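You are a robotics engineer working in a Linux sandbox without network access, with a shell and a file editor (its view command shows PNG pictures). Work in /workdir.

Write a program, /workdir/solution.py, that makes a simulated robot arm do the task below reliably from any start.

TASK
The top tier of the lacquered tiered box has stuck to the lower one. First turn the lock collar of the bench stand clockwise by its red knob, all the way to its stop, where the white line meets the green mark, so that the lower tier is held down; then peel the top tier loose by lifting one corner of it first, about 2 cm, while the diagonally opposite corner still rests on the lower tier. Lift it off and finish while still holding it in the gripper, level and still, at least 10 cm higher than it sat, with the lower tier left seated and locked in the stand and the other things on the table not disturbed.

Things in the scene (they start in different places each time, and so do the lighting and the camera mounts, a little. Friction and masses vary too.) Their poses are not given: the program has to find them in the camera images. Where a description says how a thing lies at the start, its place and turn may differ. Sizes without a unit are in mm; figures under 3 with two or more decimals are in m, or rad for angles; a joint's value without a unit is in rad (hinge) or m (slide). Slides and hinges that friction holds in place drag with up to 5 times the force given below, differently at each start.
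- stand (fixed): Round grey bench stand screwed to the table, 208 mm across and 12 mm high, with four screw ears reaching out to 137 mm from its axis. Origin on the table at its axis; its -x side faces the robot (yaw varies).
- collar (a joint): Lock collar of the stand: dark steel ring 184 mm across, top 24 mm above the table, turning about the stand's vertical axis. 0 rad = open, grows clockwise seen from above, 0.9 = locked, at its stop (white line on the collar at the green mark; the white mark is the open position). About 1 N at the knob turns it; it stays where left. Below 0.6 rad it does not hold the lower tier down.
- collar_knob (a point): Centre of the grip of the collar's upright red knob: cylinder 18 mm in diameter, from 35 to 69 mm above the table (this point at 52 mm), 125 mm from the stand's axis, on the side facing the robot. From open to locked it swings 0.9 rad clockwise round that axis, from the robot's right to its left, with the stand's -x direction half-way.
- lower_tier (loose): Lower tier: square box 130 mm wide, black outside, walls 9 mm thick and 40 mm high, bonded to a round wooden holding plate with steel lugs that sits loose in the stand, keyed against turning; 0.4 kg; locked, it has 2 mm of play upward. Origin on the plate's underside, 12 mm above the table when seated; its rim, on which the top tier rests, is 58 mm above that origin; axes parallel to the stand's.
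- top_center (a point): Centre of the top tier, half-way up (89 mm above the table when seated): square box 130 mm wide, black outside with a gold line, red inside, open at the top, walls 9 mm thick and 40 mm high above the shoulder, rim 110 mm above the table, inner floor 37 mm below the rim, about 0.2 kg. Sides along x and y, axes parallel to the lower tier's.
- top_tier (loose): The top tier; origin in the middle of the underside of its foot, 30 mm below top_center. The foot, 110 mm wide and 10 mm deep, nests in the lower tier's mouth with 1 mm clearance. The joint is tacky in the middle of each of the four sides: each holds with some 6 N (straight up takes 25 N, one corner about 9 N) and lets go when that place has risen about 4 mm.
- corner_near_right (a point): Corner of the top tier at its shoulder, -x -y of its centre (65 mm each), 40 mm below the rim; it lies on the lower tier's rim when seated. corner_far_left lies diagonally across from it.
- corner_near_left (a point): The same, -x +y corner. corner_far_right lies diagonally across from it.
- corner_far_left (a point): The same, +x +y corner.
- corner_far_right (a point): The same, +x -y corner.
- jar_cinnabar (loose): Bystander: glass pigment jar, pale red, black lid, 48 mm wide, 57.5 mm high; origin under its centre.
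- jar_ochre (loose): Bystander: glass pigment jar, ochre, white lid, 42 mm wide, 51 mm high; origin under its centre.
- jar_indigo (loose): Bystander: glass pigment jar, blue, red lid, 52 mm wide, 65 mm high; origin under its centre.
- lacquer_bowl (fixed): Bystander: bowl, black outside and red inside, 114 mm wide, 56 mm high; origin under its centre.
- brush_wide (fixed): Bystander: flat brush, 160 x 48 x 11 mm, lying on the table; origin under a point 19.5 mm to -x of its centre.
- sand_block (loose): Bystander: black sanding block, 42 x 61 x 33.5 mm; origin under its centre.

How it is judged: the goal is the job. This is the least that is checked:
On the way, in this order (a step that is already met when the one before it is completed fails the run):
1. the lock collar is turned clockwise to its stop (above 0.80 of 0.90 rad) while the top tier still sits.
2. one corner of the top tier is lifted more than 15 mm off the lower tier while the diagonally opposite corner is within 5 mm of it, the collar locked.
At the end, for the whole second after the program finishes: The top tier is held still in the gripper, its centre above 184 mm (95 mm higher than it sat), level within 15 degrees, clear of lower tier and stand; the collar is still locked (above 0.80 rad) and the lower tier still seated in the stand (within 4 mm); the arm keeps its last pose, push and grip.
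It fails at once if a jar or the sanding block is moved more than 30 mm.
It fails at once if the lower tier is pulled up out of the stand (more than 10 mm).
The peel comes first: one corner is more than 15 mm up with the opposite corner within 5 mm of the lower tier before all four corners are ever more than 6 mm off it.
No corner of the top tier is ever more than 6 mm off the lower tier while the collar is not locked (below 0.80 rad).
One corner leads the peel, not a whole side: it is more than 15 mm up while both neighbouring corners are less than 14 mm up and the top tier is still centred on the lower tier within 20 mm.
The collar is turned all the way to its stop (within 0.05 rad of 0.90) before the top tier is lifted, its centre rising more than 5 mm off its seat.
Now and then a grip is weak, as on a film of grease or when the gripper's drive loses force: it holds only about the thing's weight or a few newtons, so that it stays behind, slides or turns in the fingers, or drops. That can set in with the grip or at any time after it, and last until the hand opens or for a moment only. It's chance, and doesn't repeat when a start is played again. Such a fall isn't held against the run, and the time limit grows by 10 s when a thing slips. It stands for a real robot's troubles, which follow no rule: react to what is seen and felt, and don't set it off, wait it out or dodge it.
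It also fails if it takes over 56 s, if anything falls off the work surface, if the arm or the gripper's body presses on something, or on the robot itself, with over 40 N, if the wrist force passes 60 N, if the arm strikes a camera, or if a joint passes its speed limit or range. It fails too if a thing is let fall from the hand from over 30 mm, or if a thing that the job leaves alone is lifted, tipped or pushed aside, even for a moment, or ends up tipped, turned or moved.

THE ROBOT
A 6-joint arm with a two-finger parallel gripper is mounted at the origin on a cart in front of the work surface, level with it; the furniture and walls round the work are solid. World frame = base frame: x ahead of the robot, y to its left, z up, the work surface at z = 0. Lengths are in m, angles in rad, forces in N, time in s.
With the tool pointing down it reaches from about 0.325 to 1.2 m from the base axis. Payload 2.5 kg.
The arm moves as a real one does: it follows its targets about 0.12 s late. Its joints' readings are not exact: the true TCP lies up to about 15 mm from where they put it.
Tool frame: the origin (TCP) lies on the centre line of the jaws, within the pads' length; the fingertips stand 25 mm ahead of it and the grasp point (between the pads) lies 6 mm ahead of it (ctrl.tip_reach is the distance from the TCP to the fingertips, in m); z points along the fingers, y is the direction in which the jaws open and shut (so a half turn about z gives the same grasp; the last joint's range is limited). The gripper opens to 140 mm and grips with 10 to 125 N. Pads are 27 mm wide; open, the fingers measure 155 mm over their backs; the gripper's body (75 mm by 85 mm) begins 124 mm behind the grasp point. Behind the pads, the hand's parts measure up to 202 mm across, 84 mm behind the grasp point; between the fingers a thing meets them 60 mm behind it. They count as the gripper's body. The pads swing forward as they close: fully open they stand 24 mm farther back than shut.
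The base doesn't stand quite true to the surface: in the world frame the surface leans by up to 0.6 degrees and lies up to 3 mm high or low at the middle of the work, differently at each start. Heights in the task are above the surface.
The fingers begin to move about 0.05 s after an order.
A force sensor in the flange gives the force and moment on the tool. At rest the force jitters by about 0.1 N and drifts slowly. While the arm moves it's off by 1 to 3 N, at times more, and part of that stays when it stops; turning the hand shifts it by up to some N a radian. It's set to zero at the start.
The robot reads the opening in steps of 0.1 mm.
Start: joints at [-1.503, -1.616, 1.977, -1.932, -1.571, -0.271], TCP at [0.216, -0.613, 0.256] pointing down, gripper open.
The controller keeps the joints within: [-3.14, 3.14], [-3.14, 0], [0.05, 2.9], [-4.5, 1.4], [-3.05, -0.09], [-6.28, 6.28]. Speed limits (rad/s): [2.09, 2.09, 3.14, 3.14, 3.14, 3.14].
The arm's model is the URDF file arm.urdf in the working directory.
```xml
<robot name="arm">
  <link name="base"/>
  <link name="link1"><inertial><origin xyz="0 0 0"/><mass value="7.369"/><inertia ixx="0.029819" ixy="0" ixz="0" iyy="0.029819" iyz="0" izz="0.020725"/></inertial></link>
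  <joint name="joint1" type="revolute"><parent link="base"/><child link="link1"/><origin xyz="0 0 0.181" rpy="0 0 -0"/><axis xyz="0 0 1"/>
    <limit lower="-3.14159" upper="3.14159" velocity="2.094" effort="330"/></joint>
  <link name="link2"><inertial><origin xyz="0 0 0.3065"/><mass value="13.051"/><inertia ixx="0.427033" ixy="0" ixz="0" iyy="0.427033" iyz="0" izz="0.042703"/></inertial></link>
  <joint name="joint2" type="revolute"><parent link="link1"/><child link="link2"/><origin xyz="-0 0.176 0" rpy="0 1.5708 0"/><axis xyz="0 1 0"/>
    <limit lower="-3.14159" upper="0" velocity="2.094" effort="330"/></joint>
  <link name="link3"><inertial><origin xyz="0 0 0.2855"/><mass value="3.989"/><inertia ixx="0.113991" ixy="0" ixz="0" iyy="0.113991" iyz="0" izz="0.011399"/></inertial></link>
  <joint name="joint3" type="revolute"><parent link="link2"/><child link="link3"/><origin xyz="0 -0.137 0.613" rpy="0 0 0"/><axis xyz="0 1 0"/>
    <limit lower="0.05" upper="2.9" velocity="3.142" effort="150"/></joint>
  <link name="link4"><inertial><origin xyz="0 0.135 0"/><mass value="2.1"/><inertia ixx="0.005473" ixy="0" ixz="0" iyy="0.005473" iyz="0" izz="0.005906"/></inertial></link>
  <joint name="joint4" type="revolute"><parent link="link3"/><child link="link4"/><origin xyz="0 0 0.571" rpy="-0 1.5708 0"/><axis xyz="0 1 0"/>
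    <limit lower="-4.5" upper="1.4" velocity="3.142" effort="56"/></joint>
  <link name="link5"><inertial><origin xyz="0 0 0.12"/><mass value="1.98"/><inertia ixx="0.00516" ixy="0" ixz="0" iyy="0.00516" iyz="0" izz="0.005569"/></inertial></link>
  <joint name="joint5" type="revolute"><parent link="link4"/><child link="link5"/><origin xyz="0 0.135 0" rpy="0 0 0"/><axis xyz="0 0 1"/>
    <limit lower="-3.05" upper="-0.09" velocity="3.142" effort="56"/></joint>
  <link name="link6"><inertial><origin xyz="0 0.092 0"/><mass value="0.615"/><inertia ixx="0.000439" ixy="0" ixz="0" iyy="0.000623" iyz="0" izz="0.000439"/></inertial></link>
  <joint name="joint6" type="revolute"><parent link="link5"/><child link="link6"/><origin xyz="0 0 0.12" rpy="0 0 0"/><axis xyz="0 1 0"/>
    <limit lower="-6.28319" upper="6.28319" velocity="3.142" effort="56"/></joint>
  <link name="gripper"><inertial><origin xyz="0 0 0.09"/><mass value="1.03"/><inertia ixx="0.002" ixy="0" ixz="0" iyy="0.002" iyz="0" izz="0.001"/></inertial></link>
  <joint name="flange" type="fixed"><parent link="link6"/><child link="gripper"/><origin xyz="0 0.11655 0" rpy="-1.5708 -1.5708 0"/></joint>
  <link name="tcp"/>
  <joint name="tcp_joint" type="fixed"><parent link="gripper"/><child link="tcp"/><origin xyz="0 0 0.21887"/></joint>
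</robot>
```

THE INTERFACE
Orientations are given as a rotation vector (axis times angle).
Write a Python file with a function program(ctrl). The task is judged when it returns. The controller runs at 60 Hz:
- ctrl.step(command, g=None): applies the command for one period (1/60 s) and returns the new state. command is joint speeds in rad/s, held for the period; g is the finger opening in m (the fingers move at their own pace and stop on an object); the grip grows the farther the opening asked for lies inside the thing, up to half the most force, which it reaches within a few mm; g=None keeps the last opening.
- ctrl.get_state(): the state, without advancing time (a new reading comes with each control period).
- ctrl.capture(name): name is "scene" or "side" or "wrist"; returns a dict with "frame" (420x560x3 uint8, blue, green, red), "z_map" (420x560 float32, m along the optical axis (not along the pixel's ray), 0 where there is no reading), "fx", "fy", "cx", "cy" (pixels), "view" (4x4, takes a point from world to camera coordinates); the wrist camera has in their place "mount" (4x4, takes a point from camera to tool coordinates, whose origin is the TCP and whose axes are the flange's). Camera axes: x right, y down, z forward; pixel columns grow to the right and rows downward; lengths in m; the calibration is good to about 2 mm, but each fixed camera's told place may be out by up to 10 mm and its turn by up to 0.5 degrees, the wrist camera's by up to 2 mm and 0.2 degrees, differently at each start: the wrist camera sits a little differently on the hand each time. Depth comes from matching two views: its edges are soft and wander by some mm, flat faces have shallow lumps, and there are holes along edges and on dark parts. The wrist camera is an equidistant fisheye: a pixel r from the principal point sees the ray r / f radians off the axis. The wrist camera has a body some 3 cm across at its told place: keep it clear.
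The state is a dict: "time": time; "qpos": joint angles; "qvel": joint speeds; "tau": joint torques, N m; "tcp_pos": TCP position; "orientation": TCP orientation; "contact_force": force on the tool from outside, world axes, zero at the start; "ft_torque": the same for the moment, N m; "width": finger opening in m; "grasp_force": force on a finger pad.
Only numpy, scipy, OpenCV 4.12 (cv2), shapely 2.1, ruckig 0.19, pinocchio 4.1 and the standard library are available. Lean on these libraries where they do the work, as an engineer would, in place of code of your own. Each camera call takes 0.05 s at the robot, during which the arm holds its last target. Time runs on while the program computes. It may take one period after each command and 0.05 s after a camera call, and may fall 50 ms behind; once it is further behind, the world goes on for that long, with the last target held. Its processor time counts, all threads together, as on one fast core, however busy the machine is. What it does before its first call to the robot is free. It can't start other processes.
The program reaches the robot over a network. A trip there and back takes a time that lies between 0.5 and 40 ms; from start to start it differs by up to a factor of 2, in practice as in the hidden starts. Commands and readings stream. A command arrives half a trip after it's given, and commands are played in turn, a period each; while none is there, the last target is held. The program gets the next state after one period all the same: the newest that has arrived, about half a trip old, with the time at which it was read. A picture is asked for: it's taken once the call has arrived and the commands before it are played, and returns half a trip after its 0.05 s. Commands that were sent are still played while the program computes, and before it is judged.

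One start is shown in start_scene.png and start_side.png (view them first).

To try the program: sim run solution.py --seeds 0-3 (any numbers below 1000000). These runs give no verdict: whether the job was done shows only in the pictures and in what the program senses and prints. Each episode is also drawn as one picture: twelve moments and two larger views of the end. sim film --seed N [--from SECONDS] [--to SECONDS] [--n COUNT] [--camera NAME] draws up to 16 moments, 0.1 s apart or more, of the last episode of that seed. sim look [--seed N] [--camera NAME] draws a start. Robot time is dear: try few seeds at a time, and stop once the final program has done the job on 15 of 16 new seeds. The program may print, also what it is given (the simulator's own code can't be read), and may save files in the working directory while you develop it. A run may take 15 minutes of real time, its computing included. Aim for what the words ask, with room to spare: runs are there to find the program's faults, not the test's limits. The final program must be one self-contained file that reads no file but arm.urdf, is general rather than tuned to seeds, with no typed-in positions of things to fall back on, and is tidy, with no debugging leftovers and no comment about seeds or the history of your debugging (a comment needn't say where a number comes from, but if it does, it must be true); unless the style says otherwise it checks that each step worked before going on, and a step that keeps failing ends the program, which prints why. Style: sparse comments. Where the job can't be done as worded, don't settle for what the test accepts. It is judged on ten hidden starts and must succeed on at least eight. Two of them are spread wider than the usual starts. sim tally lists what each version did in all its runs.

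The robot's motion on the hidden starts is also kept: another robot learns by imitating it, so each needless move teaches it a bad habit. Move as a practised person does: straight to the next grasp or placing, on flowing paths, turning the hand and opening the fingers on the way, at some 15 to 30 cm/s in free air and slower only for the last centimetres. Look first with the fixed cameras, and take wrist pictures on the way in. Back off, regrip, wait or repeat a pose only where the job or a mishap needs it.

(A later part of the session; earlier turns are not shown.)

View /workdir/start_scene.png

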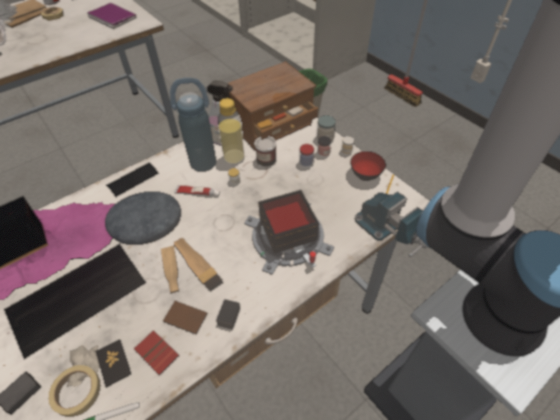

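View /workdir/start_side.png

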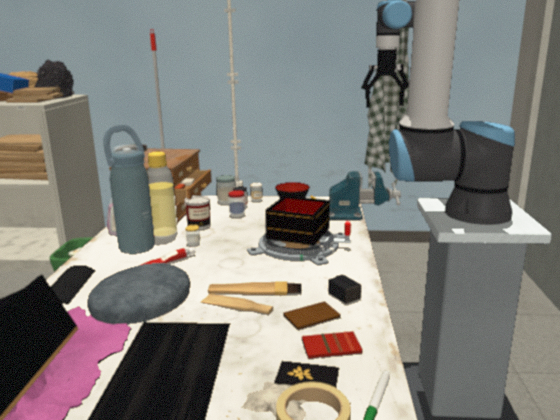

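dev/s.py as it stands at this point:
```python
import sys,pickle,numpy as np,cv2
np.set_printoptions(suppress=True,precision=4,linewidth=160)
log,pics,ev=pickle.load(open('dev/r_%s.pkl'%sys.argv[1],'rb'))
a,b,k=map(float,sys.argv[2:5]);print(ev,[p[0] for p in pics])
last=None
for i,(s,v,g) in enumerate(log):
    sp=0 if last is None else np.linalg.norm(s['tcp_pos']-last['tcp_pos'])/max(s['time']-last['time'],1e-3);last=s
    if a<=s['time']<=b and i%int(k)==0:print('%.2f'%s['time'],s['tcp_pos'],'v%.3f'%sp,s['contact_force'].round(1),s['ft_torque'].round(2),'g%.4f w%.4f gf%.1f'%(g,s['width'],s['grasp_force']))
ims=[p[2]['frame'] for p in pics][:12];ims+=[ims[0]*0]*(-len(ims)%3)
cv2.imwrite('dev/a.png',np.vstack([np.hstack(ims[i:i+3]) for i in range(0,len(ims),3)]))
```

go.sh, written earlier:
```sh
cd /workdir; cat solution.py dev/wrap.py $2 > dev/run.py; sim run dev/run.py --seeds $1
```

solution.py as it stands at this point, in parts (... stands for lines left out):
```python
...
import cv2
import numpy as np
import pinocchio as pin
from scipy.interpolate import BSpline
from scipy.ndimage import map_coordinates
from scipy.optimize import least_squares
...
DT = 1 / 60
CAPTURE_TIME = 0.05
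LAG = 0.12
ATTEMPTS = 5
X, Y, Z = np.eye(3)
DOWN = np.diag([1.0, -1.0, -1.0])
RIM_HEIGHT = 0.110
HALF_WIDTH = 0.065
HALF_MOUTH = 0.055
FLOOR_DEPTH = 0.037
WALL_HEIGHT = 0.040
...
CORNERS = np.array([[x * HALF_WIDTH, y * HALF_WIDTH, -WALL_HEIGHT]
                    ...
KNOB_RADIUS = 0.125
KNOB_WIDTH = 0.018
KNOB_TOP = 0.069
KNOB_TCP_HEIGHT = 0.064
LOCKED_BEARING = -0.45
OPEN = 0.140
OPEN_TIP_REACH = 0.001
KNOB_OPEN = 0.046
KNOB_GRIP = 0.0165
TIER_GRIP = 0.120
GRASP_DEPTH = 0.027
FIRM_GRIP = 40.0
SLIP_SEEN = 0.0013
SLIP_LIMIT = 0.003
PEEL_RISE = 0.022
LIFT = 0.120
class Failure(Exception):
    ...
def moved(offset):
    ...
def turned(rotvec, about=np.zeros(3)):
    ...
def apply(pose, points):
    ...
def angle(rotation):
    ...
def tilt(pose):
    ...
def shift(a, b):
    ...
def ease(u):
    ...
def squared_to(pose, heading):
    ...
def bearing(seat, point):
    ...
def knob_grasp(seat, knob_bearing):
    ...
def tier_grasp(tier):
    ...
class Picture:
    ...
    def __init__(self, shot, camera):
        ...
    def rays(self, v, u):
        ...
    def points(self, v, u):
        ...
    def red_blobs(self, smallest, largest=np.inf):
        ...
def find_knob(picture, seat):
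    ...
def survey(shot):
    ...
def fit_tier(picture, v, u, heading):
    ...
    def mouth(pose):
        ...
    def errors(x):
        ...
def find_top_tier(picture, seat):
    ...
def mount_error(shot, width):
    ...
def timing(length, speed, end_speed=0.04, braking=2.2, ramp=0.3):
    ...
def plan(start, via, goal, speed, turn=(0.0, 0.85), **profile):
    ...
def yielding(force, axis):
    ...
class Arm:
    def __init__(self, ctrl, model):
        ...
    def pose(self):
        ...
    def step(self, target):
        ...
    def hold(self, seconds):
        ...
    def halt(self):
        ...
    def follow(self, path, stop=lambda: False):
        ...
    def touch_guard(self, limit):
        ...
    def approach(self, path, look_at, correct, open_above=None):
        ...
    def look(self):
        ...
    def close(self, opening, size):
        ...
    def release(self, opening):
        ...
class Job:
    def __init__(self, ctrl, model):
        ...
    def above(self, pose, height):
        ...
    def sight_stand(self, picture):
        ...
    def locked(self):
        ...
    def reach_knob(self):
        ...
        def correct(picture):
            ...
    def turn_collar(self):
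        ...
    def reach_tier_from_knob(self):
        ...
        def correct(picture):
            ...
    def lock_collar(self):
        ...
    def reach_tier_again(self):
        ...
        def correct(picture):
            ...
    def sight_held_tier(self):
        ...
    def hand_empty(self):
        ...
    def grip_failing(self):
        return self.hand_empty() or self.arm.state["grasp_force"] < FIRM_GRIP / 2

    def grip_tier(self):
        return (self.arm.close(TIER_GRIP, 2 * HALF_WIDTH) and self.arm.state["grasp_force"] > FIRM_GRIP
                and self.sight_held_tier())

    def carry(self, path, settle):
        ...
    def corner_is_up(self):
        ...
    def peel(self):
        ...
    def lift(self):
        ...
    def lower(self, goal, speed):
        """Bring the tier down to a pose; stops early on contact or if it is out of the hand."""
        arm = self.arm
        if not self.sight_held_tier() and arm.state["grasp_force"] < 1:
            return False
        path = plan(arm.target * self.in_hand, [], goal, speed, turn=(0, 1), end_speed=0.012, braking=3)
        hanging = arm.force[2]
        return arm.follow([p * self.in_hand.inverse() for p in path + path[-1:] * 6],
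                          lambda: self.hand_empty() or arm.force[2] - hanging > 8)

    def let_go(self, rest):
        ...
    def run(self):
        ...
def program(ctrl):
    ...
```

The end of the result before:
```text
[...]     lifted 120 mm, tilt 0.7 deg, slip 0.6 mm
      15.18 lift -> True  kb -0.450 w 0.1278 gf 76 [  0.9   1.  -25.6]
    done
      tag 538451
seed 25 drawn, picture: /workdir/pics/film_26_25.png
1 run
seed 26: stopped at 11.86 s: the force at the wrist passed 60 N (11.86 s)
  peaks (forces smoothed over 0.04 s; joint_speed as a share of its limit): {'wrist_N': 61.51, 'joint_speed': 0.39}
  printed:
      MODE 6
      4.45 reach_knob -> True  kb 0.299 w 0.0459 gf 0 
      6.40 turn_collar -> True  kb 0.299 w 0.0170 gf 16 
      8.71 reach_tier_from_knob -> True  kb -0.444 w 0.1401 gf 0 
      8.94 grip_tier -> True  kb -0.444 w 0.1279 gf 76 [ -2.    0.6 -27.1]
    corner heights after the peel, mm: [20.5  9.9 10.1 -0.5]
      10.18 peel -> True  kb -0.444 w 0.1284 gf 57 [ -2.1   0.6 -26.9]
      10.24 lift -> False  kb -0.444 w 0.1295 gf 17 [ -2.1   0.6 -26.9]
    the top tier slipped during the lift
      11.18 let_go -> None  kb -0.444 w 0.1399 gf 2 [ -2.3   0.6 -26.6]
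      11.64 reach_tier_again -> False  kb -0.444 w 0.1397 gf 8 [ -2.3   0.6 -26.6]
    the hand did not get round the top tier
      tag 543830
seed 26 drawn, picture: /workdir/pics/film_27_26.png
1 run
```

```bash
cd /workdir; python dev/s.py 543830 10 12 2; sim film --seed 25 --from 11 --to 14 --n 12 --camera side
```

View /workdir/pics/film_26_25.png

```text
[('reach_knob', 0.1), ('turn_collar', 4.7167), ('reach_tier_from_knob', 6.55), ('grip_tier', 8.7083), ('peel', 8.9417), ('lift', 10.175), ('let_go', 10.2417), ('reach_tier_again', 11.175), ('reach_tier_again', 11.6417)] [0.05, 0.1, 3.3167, 7.775, 8.9417, 10.175, 10.2917, 11.225, 11.375, 11.525, 11.7, 11.85]
10.01 [0.5418 0.3295 0.098 ] v0.008 [-1.   0.   0.1] [ 0.23  0.05 -0.02] g0.1200 w0.1278 gf79.6
10.04 [0.5419 0.3296 0.0982] v0.005 [-1.1  0.   0.1] [ 0.25  0.07 -0.02] g0.1200 w0.1278 gf79.6
10.07 [0.5419 0.3296 0.0983] v0.004 [-1.3 -0.1  0.2] [ 0.27  0.05 -0.01] g0.1200 w0.1278 gf79.6
10.11 [0.5419 0.3296 0.0984] v0.002 [-1.5 -0.7 -0.9] [ 0.1   0.11 -0.03] g0.1200 w0.1278 gf79.6
10.19 [0.5418 0.3296 0.0984] v0.002 [-0.8 -0.7 -2.7] [ 0.09 -0.13 -0.01] g0.1200 w0.1291 gf34.2
10.22 [0.5418 0.3296 0.0984] v0.001 [-0.5 -0.5 -2.3] [ 0.11 -0.19 -0.  ] g0.1200 w0.1295 gf18.8
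10.31 [0.5418 0.3295 0.0984] v0.001 [-0.5 -0.5 -1.7] [ 0.17 -0.15 -0.11] g0.1200 w0.1295 gf15.6
10.34 [0.5417 0.3295 0.0983] v0.001 [-0.5 -0.3 -1.7] [ 0.19 -0.18 -0.12] g0.1200 w0.1295 gf15.4
10.38 [0.5417 0.3295 0.0983] v0.000 [-0.6 -0.3 -1.5] [ 0.2  -0.15 -0.11] g0.1200 w0.1295 gf15.4
10.41 [0.5417 0.3295 0.0983] v0.003 [-0.7 -0.2 -1.3] [ 0.2  -0.09 -0.12] g0.1200 w0.1295 gf15.4
10.44 [0.5417 0.3295 0.0982] v0.003 [-0.8 -0.1 -1.1] [ 0.21 -0.02 -0.12] g0.1200 w0.1295 gf15.4
10.47 [0.5417 0.3294 0.0981] v0.005 [-1.   0.3 -0.7] [ 0.31  0.04 -0.13] g0.1200 w0.1295 gf15.4
10.51 [0.5417 0.3294 0.0979] v0.009 [-1.3  1.  -0.1] [ 0.34  0.09 -0.15] g0.1200 w0.1295 gf15.4
10.54 [0.5417 0.3293 0.0974] v0.013 [-1.2  1.8 -1.2] [ 0.49  0.04 -0.12] g0.1200 w0.1295 gf15.3
10.57 [0.5417 0.3293 0.0968] v0.020 [0.2 3.1 0. ] [ 0.8  -0.19 -0.07] g0.1200 w0.1295 gf15.1
10.61 [0.5419 0.3293 0.0962] v0.020 [1.  1.6 1.2] [ 0.36 -0.24 -0.01] g0.1200 w0.1295 gf15.2
10.64 [0.542  0.3292 0.0955] v0.023 [1.2 0.  1.8] [-0.03 -0.3   0.  ] g0.1200 w0.1295 gf15.4
10.68 [0.5421 0.3291 0.0947] v0.025 [0.7 0.9 1.1] [ 0.05 -0.28 -0.02] g0.1200 w0.1296 gf15.5
10.71 [0.5421 0.329  0.0939] v0.024 [0.2 0.4 1.4] [-0.27 -0.29 -0.01] g0.1200 w0.1296 gf15.2
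10.74 [0.542  0.3289 0.0931] v0.024 [-0.1 -0.1  0.8] [-0.53 -0.29 -0.01] g0.1200 w0.1296 gf15.4
10.78 [0.542  0.3288 0.0924] v0.021 [ 0.1 -1.7  0.4] [-0.35 -0.25 -0.01] g0.1200 w0.1296 gf14.4
10.81 [0.542  0.3287 0.0918] v0.015 [0.8 0.1 1.1] [-0.06 -0.24  0.04] g0.1200 w0.1278 gf84.8
10.84 [0.5419 0.3287 0.0912] v0.016 [1.2 1.3 3.1] [ 0.26 -0.08 -0.02] g0.1200 w0.1279 gf84.7
10.88 [0.5423 0.3286 0.0909] v0.016 [0.1 1.2 2.8] [ 0.4   0.07 -0.08] g0.1200 w0.1279 gf84.9
10.91 [0.5427 0.3284 0.0905] v0.023 [-1.5  0.8 -2. ] [ 0.3   0.17 -0.1 ] g0.1200 w0.1278 gf84.3
10.94 [0.5434 0.3282 0.0901] v0.027 [-2.1  1.7 -4.1] [ 0.59  0.34 -0.21] g0.1200 w0.1278 gf84.2
10.97 [0.5443 0.328  0.0898] v0.025 [-13.6   7.    1.9] [ 2.54  4.09 -1.34] g0.1200 w0.1278 gf84.5
11.01 [0.5448 0.3281 0.0895] v0.016 [-37.7  11.2  18.7] [ 4.04 12.28 -4.17] g0.1200 w0.1279 gf85.9
11.04 [0.5452 0.3281 0.0893] v0.017 [-50.8  12.   28.2] [ 4.73 16.65 -6.83] g0.1400 w0.1279 gf87.2
11.07 [0.5464 0.3282 0.0893] v0.045 [-58.7  17.2  28.9] [ 6.61 18.62 -6.93] g0.1400 w0.1279 gf90.7
11.11 [0.5492 0.3277 0.0896] v0.110 [-1.2 -1.5 -3.1] [-0.2   0.2  -0.03] g0.1400 w0.1338 gf0.0
11.14 [0.5535 0.327  0.0909] v0.128 [ 1.   1.4 -1.1] [ 0.21 -0.27 -0.06] g0.1400 w0.1393 gf0.3
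11.18 [0.5566 0.3268 0.0918] v0.088 [-2.   4.1 -1.2] [0.92 0.95 0.09] g0.1400 w0.1399 gf1.7
11.26 [0.5605 0.3266 0.0925] v0.025 [-13.   11.6   2.2] [3.77 4.29 0.35] g0.1400 w0.1401 gf6.4
11.29 [0.5611 0.3267 0.0926] v0.020 [-15.7  13.6   2. ] [4.63 5.04 0.35] g0.1400 w0.1401 gf7.8
11.32 [0.5617 0.3268 0.0926] v0.018 [-17.6  16.    3.1] [5.44 5.87 0.4 ] g0.1400 w0.1401 gf9.2
11.41 [0.5625 0.3269 0.0927] v0.005 [-19.5  17.7   4. ] [6.12 6.45 0.41] g0.1360 w0.1401 gf10.3
11.44 [0.5626 0.3271 0.0927] v0.008 [-35.   30.5  14.4] [10.87 11.87  0.82] g0.1360 w0.1381 gf17.8
11.47 [0.5623 0.3278 0.0929] v0.021 [-31.9  28.8  18.6] [10.59 11.11  0.69] g0.1360 w0.1368 gf17.0
11.56 [0.5623 0.328  0.093 ] v0.001 [-30.1  27.7  15.9] [10.05 10.37  0.61] g0.1360 w0.1365 gf16.3
11.59 [0.5623 0.328  0.093 ] v0.001 [-29.8  27.6  15.7] [10.03 10.3   0.6 ] g0.1400 w0.1365 gf16.3
11.62 [0.5623 0.3278 0.093 ] v0.011 [-15.8  10.7   3.2] [3.9  5.07 0.4 ] g0.1400 w0.1386 gf7.1
11.72 [0.5637 0.327  0.093 ] v0.016 [-23.5  22.    5.7] [7.37 7.74 0.43] g0.1400 w0.1401 gf12.6
11.75 [0.5645 0.3271 0.0931] v0.027 [-26.9  24.5   6.1] [8.2  8.65 0.38] g0.1400 w0.1401 gf14.0
11.78 [0.5661 0.3274 0.0933] v0.059 [-34.6  32.6   7.8] [10.94 11.3   0.45] g0.1400 w0.1401 gf18.8
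picture: /workdir/pics/part_2_25.png
```

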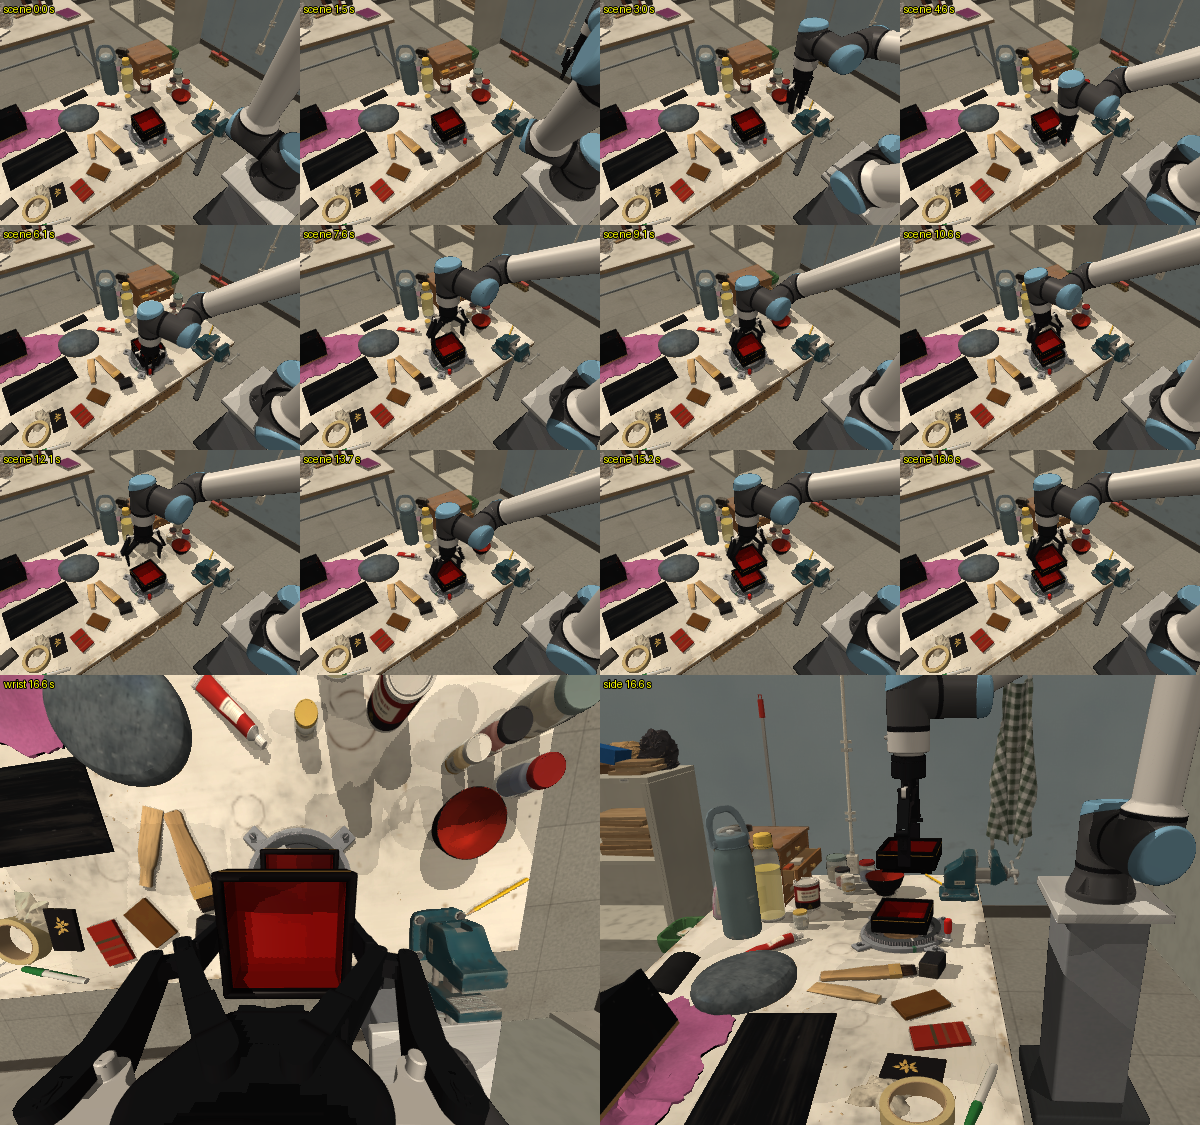

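```bash
cd /workdir; python - <<'E'
s=open('solution.py').read()
def r(a,b):
    global s
    assert s.count(a)==1,a
    s=s.replace(a,b)
r("hanging = arm.force[2]","touched = arm.touch_guard(12)")
r("arm.force[2] - hanging > 8","touched()")
r("< FIRM_GRIP / 2","< FIRM_GRIP")
r("""        return (self.arm.close(TIER_GRIP, 2 * HALF_WIDTH) and self.arm.state["grasp_force"] > FIRM_GRIP
                and self.sight_held_tier())""","""        return self.arm.close(TIER_GRIP, 2 * HALF_WIDTH) and not self.grip_failing() and self.sight_held_tier()""")
open('solution.py','w').write(s)
E
sim run solution.py --seeds 100-107
```

```text
seed 100: ran (13.22 s)
  peaks (forces smoothed over 0.04 s; joint_speed as a share of its limit): {'wrist_N': 23.74, 'joint_speed': 0.44}
  printed:
    corner heights after the peel, mm: [21.   9.6 10.3 -1. ]
    lifted 120 mm, tilt 0.4 deg, slip 0.3 mm
    done
seed 101: ran (13.0 s, 0.06 s of it while the program computed)
  peaks (forces smoothed over 0.04 s; joint_speed as a share of its limit): {'wrist_N': 20.84, 'joint_speed': 0.4}
  printed:
    corner heights after the peel, mm: [20.4  9.8 10.4 -0.2]
    lifted 120 mm, tilt 1.0 deg, slip 0.7 mm
    done
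seed 102: ran (13.17 s, 0.05 s of it while the program computed)
  peaks (forces smoothed over 0.04 s; joint_speed as a share of its limit): {'wrist_N': 24.41, 'joint_speed': 0.43}
  printed:
    corner heights after the peel, mm: [20.6  9.8 10.3 -0.5]
    lifted 120 mm, tilt 0.9 deg, slip 0.4 mm
    done
seed 103: ran (13.47 s, 0.06 s of it while the program computed)
  peaks (forces smoothed over 0.04 s; joint_speed as a share of its limit): {'wrist_N': 24.73, 'joint_speed': 0.41}
  printed:
    corner heights after the peel, mm: [21.1  9.7 10.5 -0.8]
    lifted 120 mm, tilt 1.0 deg, slip 0.9 mm
    done
seed 104: ran (13.27 s)
  peaks (forces smoothed over 0.04 s; joint_speed as a share of its limit): {'wrist_N': 21.07, 'joint_speed': 0.42}
  printed:
    corner heights after the peel, mm: [21.   9.9 10.3 -0.8]
    lifted 120 mm, tilt 0.7 deg, slip 0.6 mm
    done
seed 105: ran (12.82 s)
  peaks (forces smoothed over 0.04 s; joint_speed as a share of its limit): {'wrist_N': 20.51, 'joint_speed': 0.38}
  printed:
    corner heights after the peel, mm: [20.8  9.8 10.4 -0.6]
    lifted 120 mm, tilt 0.6 deg, slip 0.1 mm
    done
seed 106: ran (18.87 s)
  peaks (forces smoothed over 0.04 s; joint_speed as a share of its limit): {'wrist_N': 35.84, 'joint_speed': 0.69}
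  printed:
    the box and its knob are not both in view
    the collar is not at its stop
    the box and its knob are not both in view
    the top tier slipped during the peel
    corner heights after the peel, mm: [20.6  9.9  9.9 -0.8]
    lifted 120 mm, tilt 1.0 deg, slip 0.5 mm
    done
seed 107: ran (13.17 s)
  peaks (forces smoothed over 0.04 s; joint_speed as a share of its limit): {'wrist_N': 20.42, 'joint_speed': 0.39}
  printed:
    corner heights after the peel, mm: [20.9  9.9 10.6 -0.4]
    lifted 120 mm, tilt 0.6 deg, slip 0.5 mm
    done
seed 100 drawn, picture: /workdir/pics/film_35_100.png
seed 101 drawn, picture: /workdir/pics/film_35_101.png
seed 102 drawn, picture: /workdir/pics/film_35_102.png
seed 103 drawn, picture: /workdir/pics/film_35_103.png
seed 104 drawn, picture: /workdir/pics/film_35_104.png
seed 105 drawn, picture: /workdir/pics/film_35_105.png
seed 106 drawn, picture: /workdir/pics/film_35_106.png
seed 107 drawn, picture: /workdir/pics/film_35_107.png
8 run
```

```bash
cd /workdir; sh dev/go.sh 106 | tee dev/out; python dev/s.py $(grep tag dev/out | awk '{print $2}') 6 16 6
```

View /workdir/dev/a.png

```text
seed 106: ran (17.34 s, 0.06 s of it while the program computed)
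  peaks (forces smoothed over 0.04 s; joint_speed as a share of its limit): {'wrist_N': 32.81, 'joint_speed': 0.69}
  printed:
      4.28 reach_knob -> True  kb 0.249 w 0.0459 gf 0 
      6.32 turn_collar -> True  kb 0.249 w 0.0170 gf 16 
    the box and its knob are not both in view
      7.68 reach_tier_from_knob -> False  kb 0.249 w 0.1401 gf 0 
    the collar is not at its stop
      9.67 reach_knob -> True  kb -0.459 w 0.0459 gf 0 
      10.12 turn_collar -> True  kb -0.459 w 0.0172 gf 17 
    the box and its knob are not both in view
      11.48 reach_tier_from_knob -> False  kb -0.459 w 0.1401 gf 0 
      12.94 reach_tier_again -> True  kb -0.459 w 0.1401 gf 0 
      13.18 grip_tier -> True  kb -0.459 w 0.1278 gf 76 [  0.3   1.1 -25.6]
    corner heights after the peel, mm: [20.6  9.9 10.2 -0.4]
      14.41 peel -> True  kb -0.459 w 0.1276 gf 79 [  0.3   1.1 -25.6]
    lifted 120 mm, tilt 0.9 deg, slip 0.8 mm
      16.04 lift -> True  kb -0.459 w 0.1276 gf 79 [ -0.4   1.1 -25.5]
    done
      tag 536983
seed 106 drawn, picture: /workdir/pics/film_36_106.png
1 run
[('reach_knob', 0.1583), ('turn_collar', 4.55), ('reach_tier_from_knob', 6.4667), ('reach_knob', 7.6833), ('turn_collar', 9.9333), ('reach_tier_from_knob', 10.2667), ('reach_tier_again', 11.4833), ('grip_tier', 12.9417), ('peel', 13.175), ('lift', 14.4083)] [0.05, 0.1583, 3.1667, 7.6833, 8.5667, 11.4833, 11.5333, 11.6917, 12.0583, 13.175, 14.4083, 16.0417]
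6.03 [0.4984 0.2844 0.0731] v0.011 [-10.   -1.4   1.4] [-0.06  2.79  0.14] g0.0165 w0.0170 gf14.9
6.13 [0.4989 0.2855 0.0732] v0.012 [-8.9 -1.9  2. ] [-0.03  2.8   0.13] g0.0165 w0.0170 gf14.9
6.23 [0.4995 0.2866 0.0732] v0.012 [-9.2 -1.3  2.1] [0.05 2.89 0.12] g0.0165 w0.0170 gf15.0
6.33 [0.4998 0.2871 0.073 ] v0.004 [-17.1 -14.4  12.4] [-4.71  5.6   0.06] g0.0460 w0.0170 gf16.5
6.43 [0.4999 0.2872 0.0731] v0.003 [-1.7 -0.8  0.2] [0.02 0.03 0.03] g0.0460 w0.0312 gf0.0
6.53 [0.4998 0.2871 0.0731] v0.002 [-1.6 -0.7 -0.3] [0.01 0.04 0.03] g0.0460 w0.0459 gf0.0
6.63 [0.4995 0.287  0.0741] v0.026 [-1.5 -0.7 -1.2] [0.02 0.03 0.03] g0.0460 w0.0459 gf0.0
6.73 [0.4991 0.2868 0.0818] v0.122 [-1.6 -0.9 -1.6] [0.01 0.06 0.03] g0.0460 w0.0459 gf0.0
6.83 [0.4991 0.2866 0.0992] v0.203 [-1.  -0.3 -0.7] [0.02 0.06 0.02] g0.1400 w0.0459 gf0.0
6.93 [0.4994 0.2863 0.1205] v0.219 [-1.9 -0.6 -0.1] [0.01 0.07 0.04] g0.1400 w0.0601 gf0.0
7.03 [0.5008 0.2851 0.1425] v0.222 [-2.4 -0.8  0.9] [0.06 0.15 0.03] g0.1400 w0.0850 gf0.0
7.13 [0.5058 0.282  0.1634] v0.218 [-3.2  0.   1.3] [0.1  0.25 0.02] g0.1400 w0.1101 gf0.0
7.23 [0.5177 0.2752 0.1796] v0.213 [-2.8  0.4  1.6] [0.09 0.19 0.01] g0.1400 w0.1350 gf0.0
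7.33 [0.5346 0.2657 0.1883] v0.216 [-2.5 -0.7  1.2] [0.03 0.11 0.03] g0.1400 w0.1401 gf0.0
7.43 [0.5533 0.2552 0.1914] v0.220 [-1.  -0.4  1.7] [0.01 0.06 0.02] g0.1400 w0.1401 gf0.0
7.53 [0.5723 0.2446 0.1901] v0.219 [-1.3 -0.8  1.8] [-0.02  0.05  0.03] g0.1400 w0.1401 gf0.0
7.63 [0.5903 0.2348 0.1833] v0.214 [-1.8 -2.1  2.1] [-0.09 -0.08  0.04] g0.1400 w0.1401 gf0.0
7.78 [0.6029 0.2274 0.1691] v0.048 [-0.9 -2.4 -1.9] [-0.08 -0.06  0.04] g0.0460 w0.1302 gf0.0
7.88 [0.6038 0.2269 0.1693] v0.032 [-1.4 -1.5 -1.3] [-0.01  0.02  0.02] g0.0460 w0.1052 gf0.0
7.98 [0.6032 0.2266 0.1785] v0.141 [-2.3 -1.9 -1.7] [-0.01  0.02  0.05] g0.0460 w0.0801 gf0.0
8.08 [0.6006 0.2258 0.1992] v0.251 [-1.1 -2.2 -1.8] [ 0.03 -0.08  0.04] g0.0460 w0.0552 gf0.0
8.18 [0.5925 0.2235 0.2258] v0.293 [-0.2 -0.6  1.2] [ 0.05 -0.18  0.02] g0.0460 w0.0461 gf0.0
8.28 [0.5749 0.2189 0.2479] v0.287 [-0.  -0.3  2.5] [ 0.04 -0.16  0.03] g0.0460 w0.0459 gf0.0
8.38 [0.5492 0.2123 0.2553] v0.282 [-1.9 -1.5  2.7] [-0.    0.06  0.03] g0.0460 w0.0459 gf0.0
8.48 [0.5236 0.206  0.2455] v0.291 [-3.1 -2.1  2.3] [-0.07  0.26  0.04] g0.0460 w0.0459 gf0.0
8.63 [0.5002 0.2007 0.2163] v0.170 [-2.8 -3.7  0.2] [-0.23  0.17  0.04] g0.0460 w0.0459 gf0.0
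8.73 [0.4936 0.2079 0.1951] v0.299 [-1.4 -4.9  0.3] [-0.35  0.12  0.07] g0.0460 w0.0459 gf0.0
8.83 [0.4894 0.2277 0.1714] v0.309 [-2.6 -2.4 -0.6] [-0.06  0.24  0.05] g0.0460 w0.0459 gf0.0
8.93 [0.4914 0.2503 0.1519] v0.299 [-3.4 -1.  -0.7] [0.   0.18 0.04] g0.0460 w0.0459 gf0.0
9.03 [0.4983 0.2727 0.1297] v0.356 [-1.   1.5  1.9] [ 0.45 -0.19  0.03] g0.0460 w0.0459 gf0.0
9.13 [0.5009 0.2838 0.1057] v0.196 [-0.6  0.  -1.2] [0.21 0.04 0.02] g0.0460 w0.0459 gf0.0
9.23 [0.5015 0.286  0.0922] v0.109 [-1.3 -0.8  0.1] [0.05 0.06 0.03] g0.0460 w0.0459 gf0.0
9.33 [0.5018 0.2864 0.0834] v0.076 [-1.5 -0.3 -0.4] [0.02 0.05 0.03] g0.0460 w0.0459 gf0.0
9.43 [0.502  0.2864 0.0773] v0.050 [-1.1 -1.5  0.1] [0.01 0.07 0.04] g0.0460 w0.0459 gf0.0
9.53 [0.5021 0.2865 0.0739] v0.023 [-1.7 -0.7  0.2] [0.02 0.07 0.03] g0.0460 w0.0459 gf0.0
9.63 [0.5021 0.2865 0.0728] v0.005 [-1.4 -0.9  0.1] [0.02 0.06 0.03] g0.0460 w0.0459 gf0.0
9.73 [0.5022 0.2865 0.0726] v0.001 [-1.3 -0.7  0.3] [0.01 0.06 0.02] g0.0165 w0.0437 gf0.0
9.83 [0.5022 0.2865 0.0726] v0.001 [-4.5 -4.1  5.5] [-1.94  1.49  0.04] g0.0165 w0.0195 gf4.5
9.93 [0.5019 0.2858 0.0725] v0.002 [-11.4 -12.7  14.3] [-4.12  3.52  0.02] g0.0165 w0.0172 gf15.7
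10.03 [0.5019 0.2859 0.0725] v0.005 [-10.8 -13.7  14.1] [-4.49  3.44  0.04] g0.0165 w0.0172 gf15.8
10.13 [0.5021 0.2861 0.0724] v0.003 [-17.7 -22.8  23.5] [-7.71  5.87  0.07] g0.0460 w0.0172 gf17.4
10.23 [0.5022 0.2862 0.0726] v0.003 [-1.  -0.6  0.9] [0.04 0.05 0.03] g0.0460 w0.0312 gf0.0
10.33 [0.502  0.2861 0.0725] v0.003 [-1.3 -1.   0.7] [0.01 0.06 0.03] g0.0460 w0.0459 gf0.0
10.43 [0.5018 0.286  0.0735] v0.026 [-0.7 -1.3 -0.4] [0.02 0.06 0.03] g0.0460 w0.0459 gf0.0
10.53 [0.5014 0.2858 0.0812] v0.123 [-1.3 -1.  -1.9] [0.01 0.05 0.04] g0.0460 w0.0459 gf0.0
10.63 [0.5013 0.2857 0.0985] v0.201 [-1.6  0.1 -0. ] [0.03 0.07 0.02] g0.0460 w0.0459 gf0.0
10.73 [0.5016 0.2853 0.1199] v0.220 [-0.3 -1.6  0.4] [0.03 0.07 0.03] g0.1400 w0.0560 gf0.0
10.83 [0.5029 0.2843 0.1418] v0.221 [-1.3 -1.7  0.2] [0.06 0.15 0.01] g0.1400 w0.0809 gf0.0
10.93 [0.5078 0.2813 0.1628] v0.218 [-3.  -0.6  0.1] [0.1  0.24 0.03] g0.1400 w0.1059 gf0.0
11.03 [0.5197 0.2748 0.1791] v0.214 [-4.  -1.2  3. ] [0.07 0.22 0.04] g0.1400 w0.1308 gf0.0
11.13 [0.5368 0.2656 0.1879] v0.216 [-2.6 -0.7  2. ] [0.03 0.1  0.03] g0.1400 w0.1399 gf0.0
11.23 [0.5557 0.2555 0.191 ] v0.221 [-0.5 -0.5  1.2] [0.01 0.06 0.03] g0.1400 w0.1401 gf0.0
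11.33 [0.5748 0.2453 0.1894] v0.219 [-1.9 -2.1  0.7] [-0.02  0.05  0.04] g0.1400 w0.1401 gf0.0
11.43 [0.5927 0.236  0.182 ] v0.213 [-1.  -2.   1.7] [-0.09 -0.1   0.04] g0.1400 w0.1401 gf0.0
11.63 [0.6052 0.2291 0.1658] v0.018 [-1.7 -1.5 -0.2] [-0.03  0.03  0.03] g0.1400 w0.1401 gf0.0
11.79 [0.6058 0.229  0.1656] v0.002 [-1.8 -1.9  0.4] [-0.01  0.06  0.04] g0.1400 w0.1401 gf0.0
11.89 [0.6057 0.2289 0.1677] v0.045 [-2.2 -1.6 -0.7] [0.01 0.1  0.04] g0.1400 w0.1401 gf0.0
11.99 [0.6094 0.2278 0.1727] v0.068 [-2.4 -1.2  4.5] [-0.    0.    0.02] g0.1400 w0.1401 gf0.0
12.14 [0.6131 0.2263 0.1578] v0.103 [-1.7 -2.   2.5] [-0.03  0.09  0.04] g0.1400 w0.1401 gf0.0
12.24 [0.6139 0.2263 0.1444] v0.146 [-2.  -2.6  0.8] [-0.02  0.07  0.04] g0.1400 w0.1401 gf0.0
12.34 [0.6141 0.2265 0.1308] v0.127 [-1.8 -1.8 -0.3] [-0.03  0.06  0.04] g0.1400 w0.1401 gf0.0
12.44 [0.6143 0.2267 0.1194] v0.103 [-1.9 -1.9  0.1] [-0.02  0.07  0.03] g0.1400 w0.1401 gf0.0
12.54 [0.6145 0.2269 0.1103] v0.083 [-1.8 -2.1  0.5] [-0.02  0.05  0.04] g0.1400 w0.1401 gf0.0
12.64 [0.6146 0.227  0.1031] v0.066 [-2.4 -2.3  0.9] [-0.03  0.08  0.03] g0.1400 w0.1401 gf0.0
12.74 [0.6147 0.227  0.0974] v0.049 [-1.7 -1.1  0.6] [-0.01  0.06  0.01] g0.1400 w0.1401 gf0.0
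12.84 [0.6147 0.2271 0.0939] v0.025 [-2.3 -1.7  0.4] [-0.03  0.07  0.03] g0.1400 w0.1401 gf0.0
12.94 [0.6148 0.2271 0.0927] v0.005 [-2.3 -1.4  1. ] [-0.03  0.08  0.03] g0.1400 w0.1401 gf0.0
13.04 [0.6149 0.2271 0.0926] v0.003 [-1.5  4.4  4.1] [ 1.66 -0.01  0.02] g0.1200 w0.1302 gf1.9
13.19 [0.6157 0.2272 0.0934] v0.000 [-2.1 -0.6 10.9] [0.3  0.26 0.03] g0.1200 w0.1278 gf76.5
13.29 [0.6157 0.2272 0.0934] v0.002 [-1.1 -1.   9.9] [ 0.28 -0.01  0.05] g0.1200 w0.1278 gf76.4
13.39 [0.6156 0.2272 0.0935] v0.003 [-0.7 -0.3  6.1] [ 0.75 -0.36 -0.03] g0.1200 w0.1278 gf76.2
13.49 [0.6154 0.2273 0.0939] v0.006 [-1.6 -0.8  4.1] [ 0.71 -0.37  0.03] g0.1200 w0.1278 gf75.7
13.59 [0.6154 0.2274 0.0948] v0.010 [-1.9 -0.8  0.4] [ 0.68 -0.54  0.03] g0.1200 w0.1278 gf75.7
13.69 [0.6152 0.2276 0.0958] v0.010 [-1.1  1.7 -5. ] [ 1.56 -0.72 -0.06] g0.1200 w0.1276 gf76.7
13.79 [0.6151 0.2278 0.0969] v0.012 [ 1.4  2.2 -8.7] [ 1.76 -1.68 -0.03] g0.1200 w0.1276 gf78.5
13.89 [0.6156 0.228  0.0987] v0.017 [-3.9 -0.8  0.7] [0.85 0.29 0.04] g0.1200 w0.1276 gf79.5
13.99 [0.6157 0.228  0.1001] v0.015 [-3.6 -2.2  0.7] [0.09 0.09 0.04] g0.1200 w0.1276 gf79.4
14.09 [0.616  0.2282 0.1014] v0.012 [-3.3 -1.7  0.3] [0.24 0.11 0.04] g0.1200 w0.1276 gf79.5
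14.19 [0.6162 0.2284 0.1025] v0.010 [-3.5 -2.4  0.7] [0.11 0.08 0.04] g0.1200 w0.1276 gf79.4
14.29 [0.6163 0.2285 0.1031] v0.005 [-3.4 -2.7 -0. ] [0.12 0.03 0.04] g0.1200 w0.1276 gf79.5
14.44 [0.6164 0.2286 0.1034] v0.001 [-3.1 -2.5  0.3] [ 0.17 -0.08  0.03] g0.1200 w0.1276 gf79.5
14.54 [0.6164 0.2285 0.1035] v0.002 [-2.8 -2.5 -0.1] [ 0.16 -0.19  0.03] g0.1200 w0.1276 gf79.4
14.64 [0.6162 0.2285 0.104 ] v0.012 [-2.5 -2.2 -2.6] [ 0.15 -0.24  0.05] g0.1200 w0.1276 gf79.1
14.74 [0.616  0.2285 0.1069] v0.044 [-1.6 -1.8 -3.1] [ 0.24 -0.26  0.03] g0.1200 w0.1276 gf79.1
14.84 [0.616  0.2285 0.1141] v0.091 [-1.8 -1.9 -2.3] [ 0.25 -0.27  0.04] g0.1200 w0.1276 gf79.1
14.94 [0.6164 0.2287 0.1258] v0.134 [-1.7 -1.  -2.4] [ 0.27 -0.27  0.03] g0.1200 w0.1276 gf79.1
15.04 [0.617  0.2293 0.1406] v0.154 [-1.1 -1.5 -2.8] [ 0.17 -0.17  0.03] g0.1200 w0.1276 gf79.1
15.14 [0.6177 0.23   0.1563] v0.158 [-2.9 -1.4 -3.1] [ 0.04 -0.03  0.04] g0.1200 w0.1276 gf79.1
15.24 [0.618  0.2304 0.172 ] v0.154 [-1.8 -1.6 -2.1] [-0.05  0.06  0.04] g0.1200 w0.1276 gf79.1
15.34 [0.6183 0.2305 0.1867] v0.138 [-1.7 -1.5 -1.8] [-0.04  0.04  0.03] g0.1200 w0.1276 gf79.1
15.44 [0.6185 0.2306 0.1989] v0.108 [-1.9 -1.7 -2.1] [-0.02  0.02  0.03] g0.1200 w0.1276 gf79.1
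15.54 [0.6185 0.2306 0.2072] v0.065 [-1.9 -2.7 -2.5] [-0.03  0.01  0.06] g0.1200 w0.1276 gf79.1
15.64 [0.6185 0.2306 0.2115] v0.029 [-2.  -2.3 -2. ] [-0.03  0.03  0.05] g0.1200 w0.1276 gf79.1
15.74 [0.6184 0.2306 0.2129] v0.006 [-2.  -1.7 -2.2] [-0.03  0.03  0.04] g0.1200 w0.1276 gf79.1
15.84 [0.6184 0.2306 0.2132] v0.001 [-2.  -1.7 -2.6] [-0.02  0.02  0.03] g0.1200 w0.1276 gf79.1
15.94 [0.6183 0.2306 0.2132] v0.000 [-2.1 -1.8 -2.4] [-0.03  0.03  0.03] g0.1200 w0.1276 gf79.1
```

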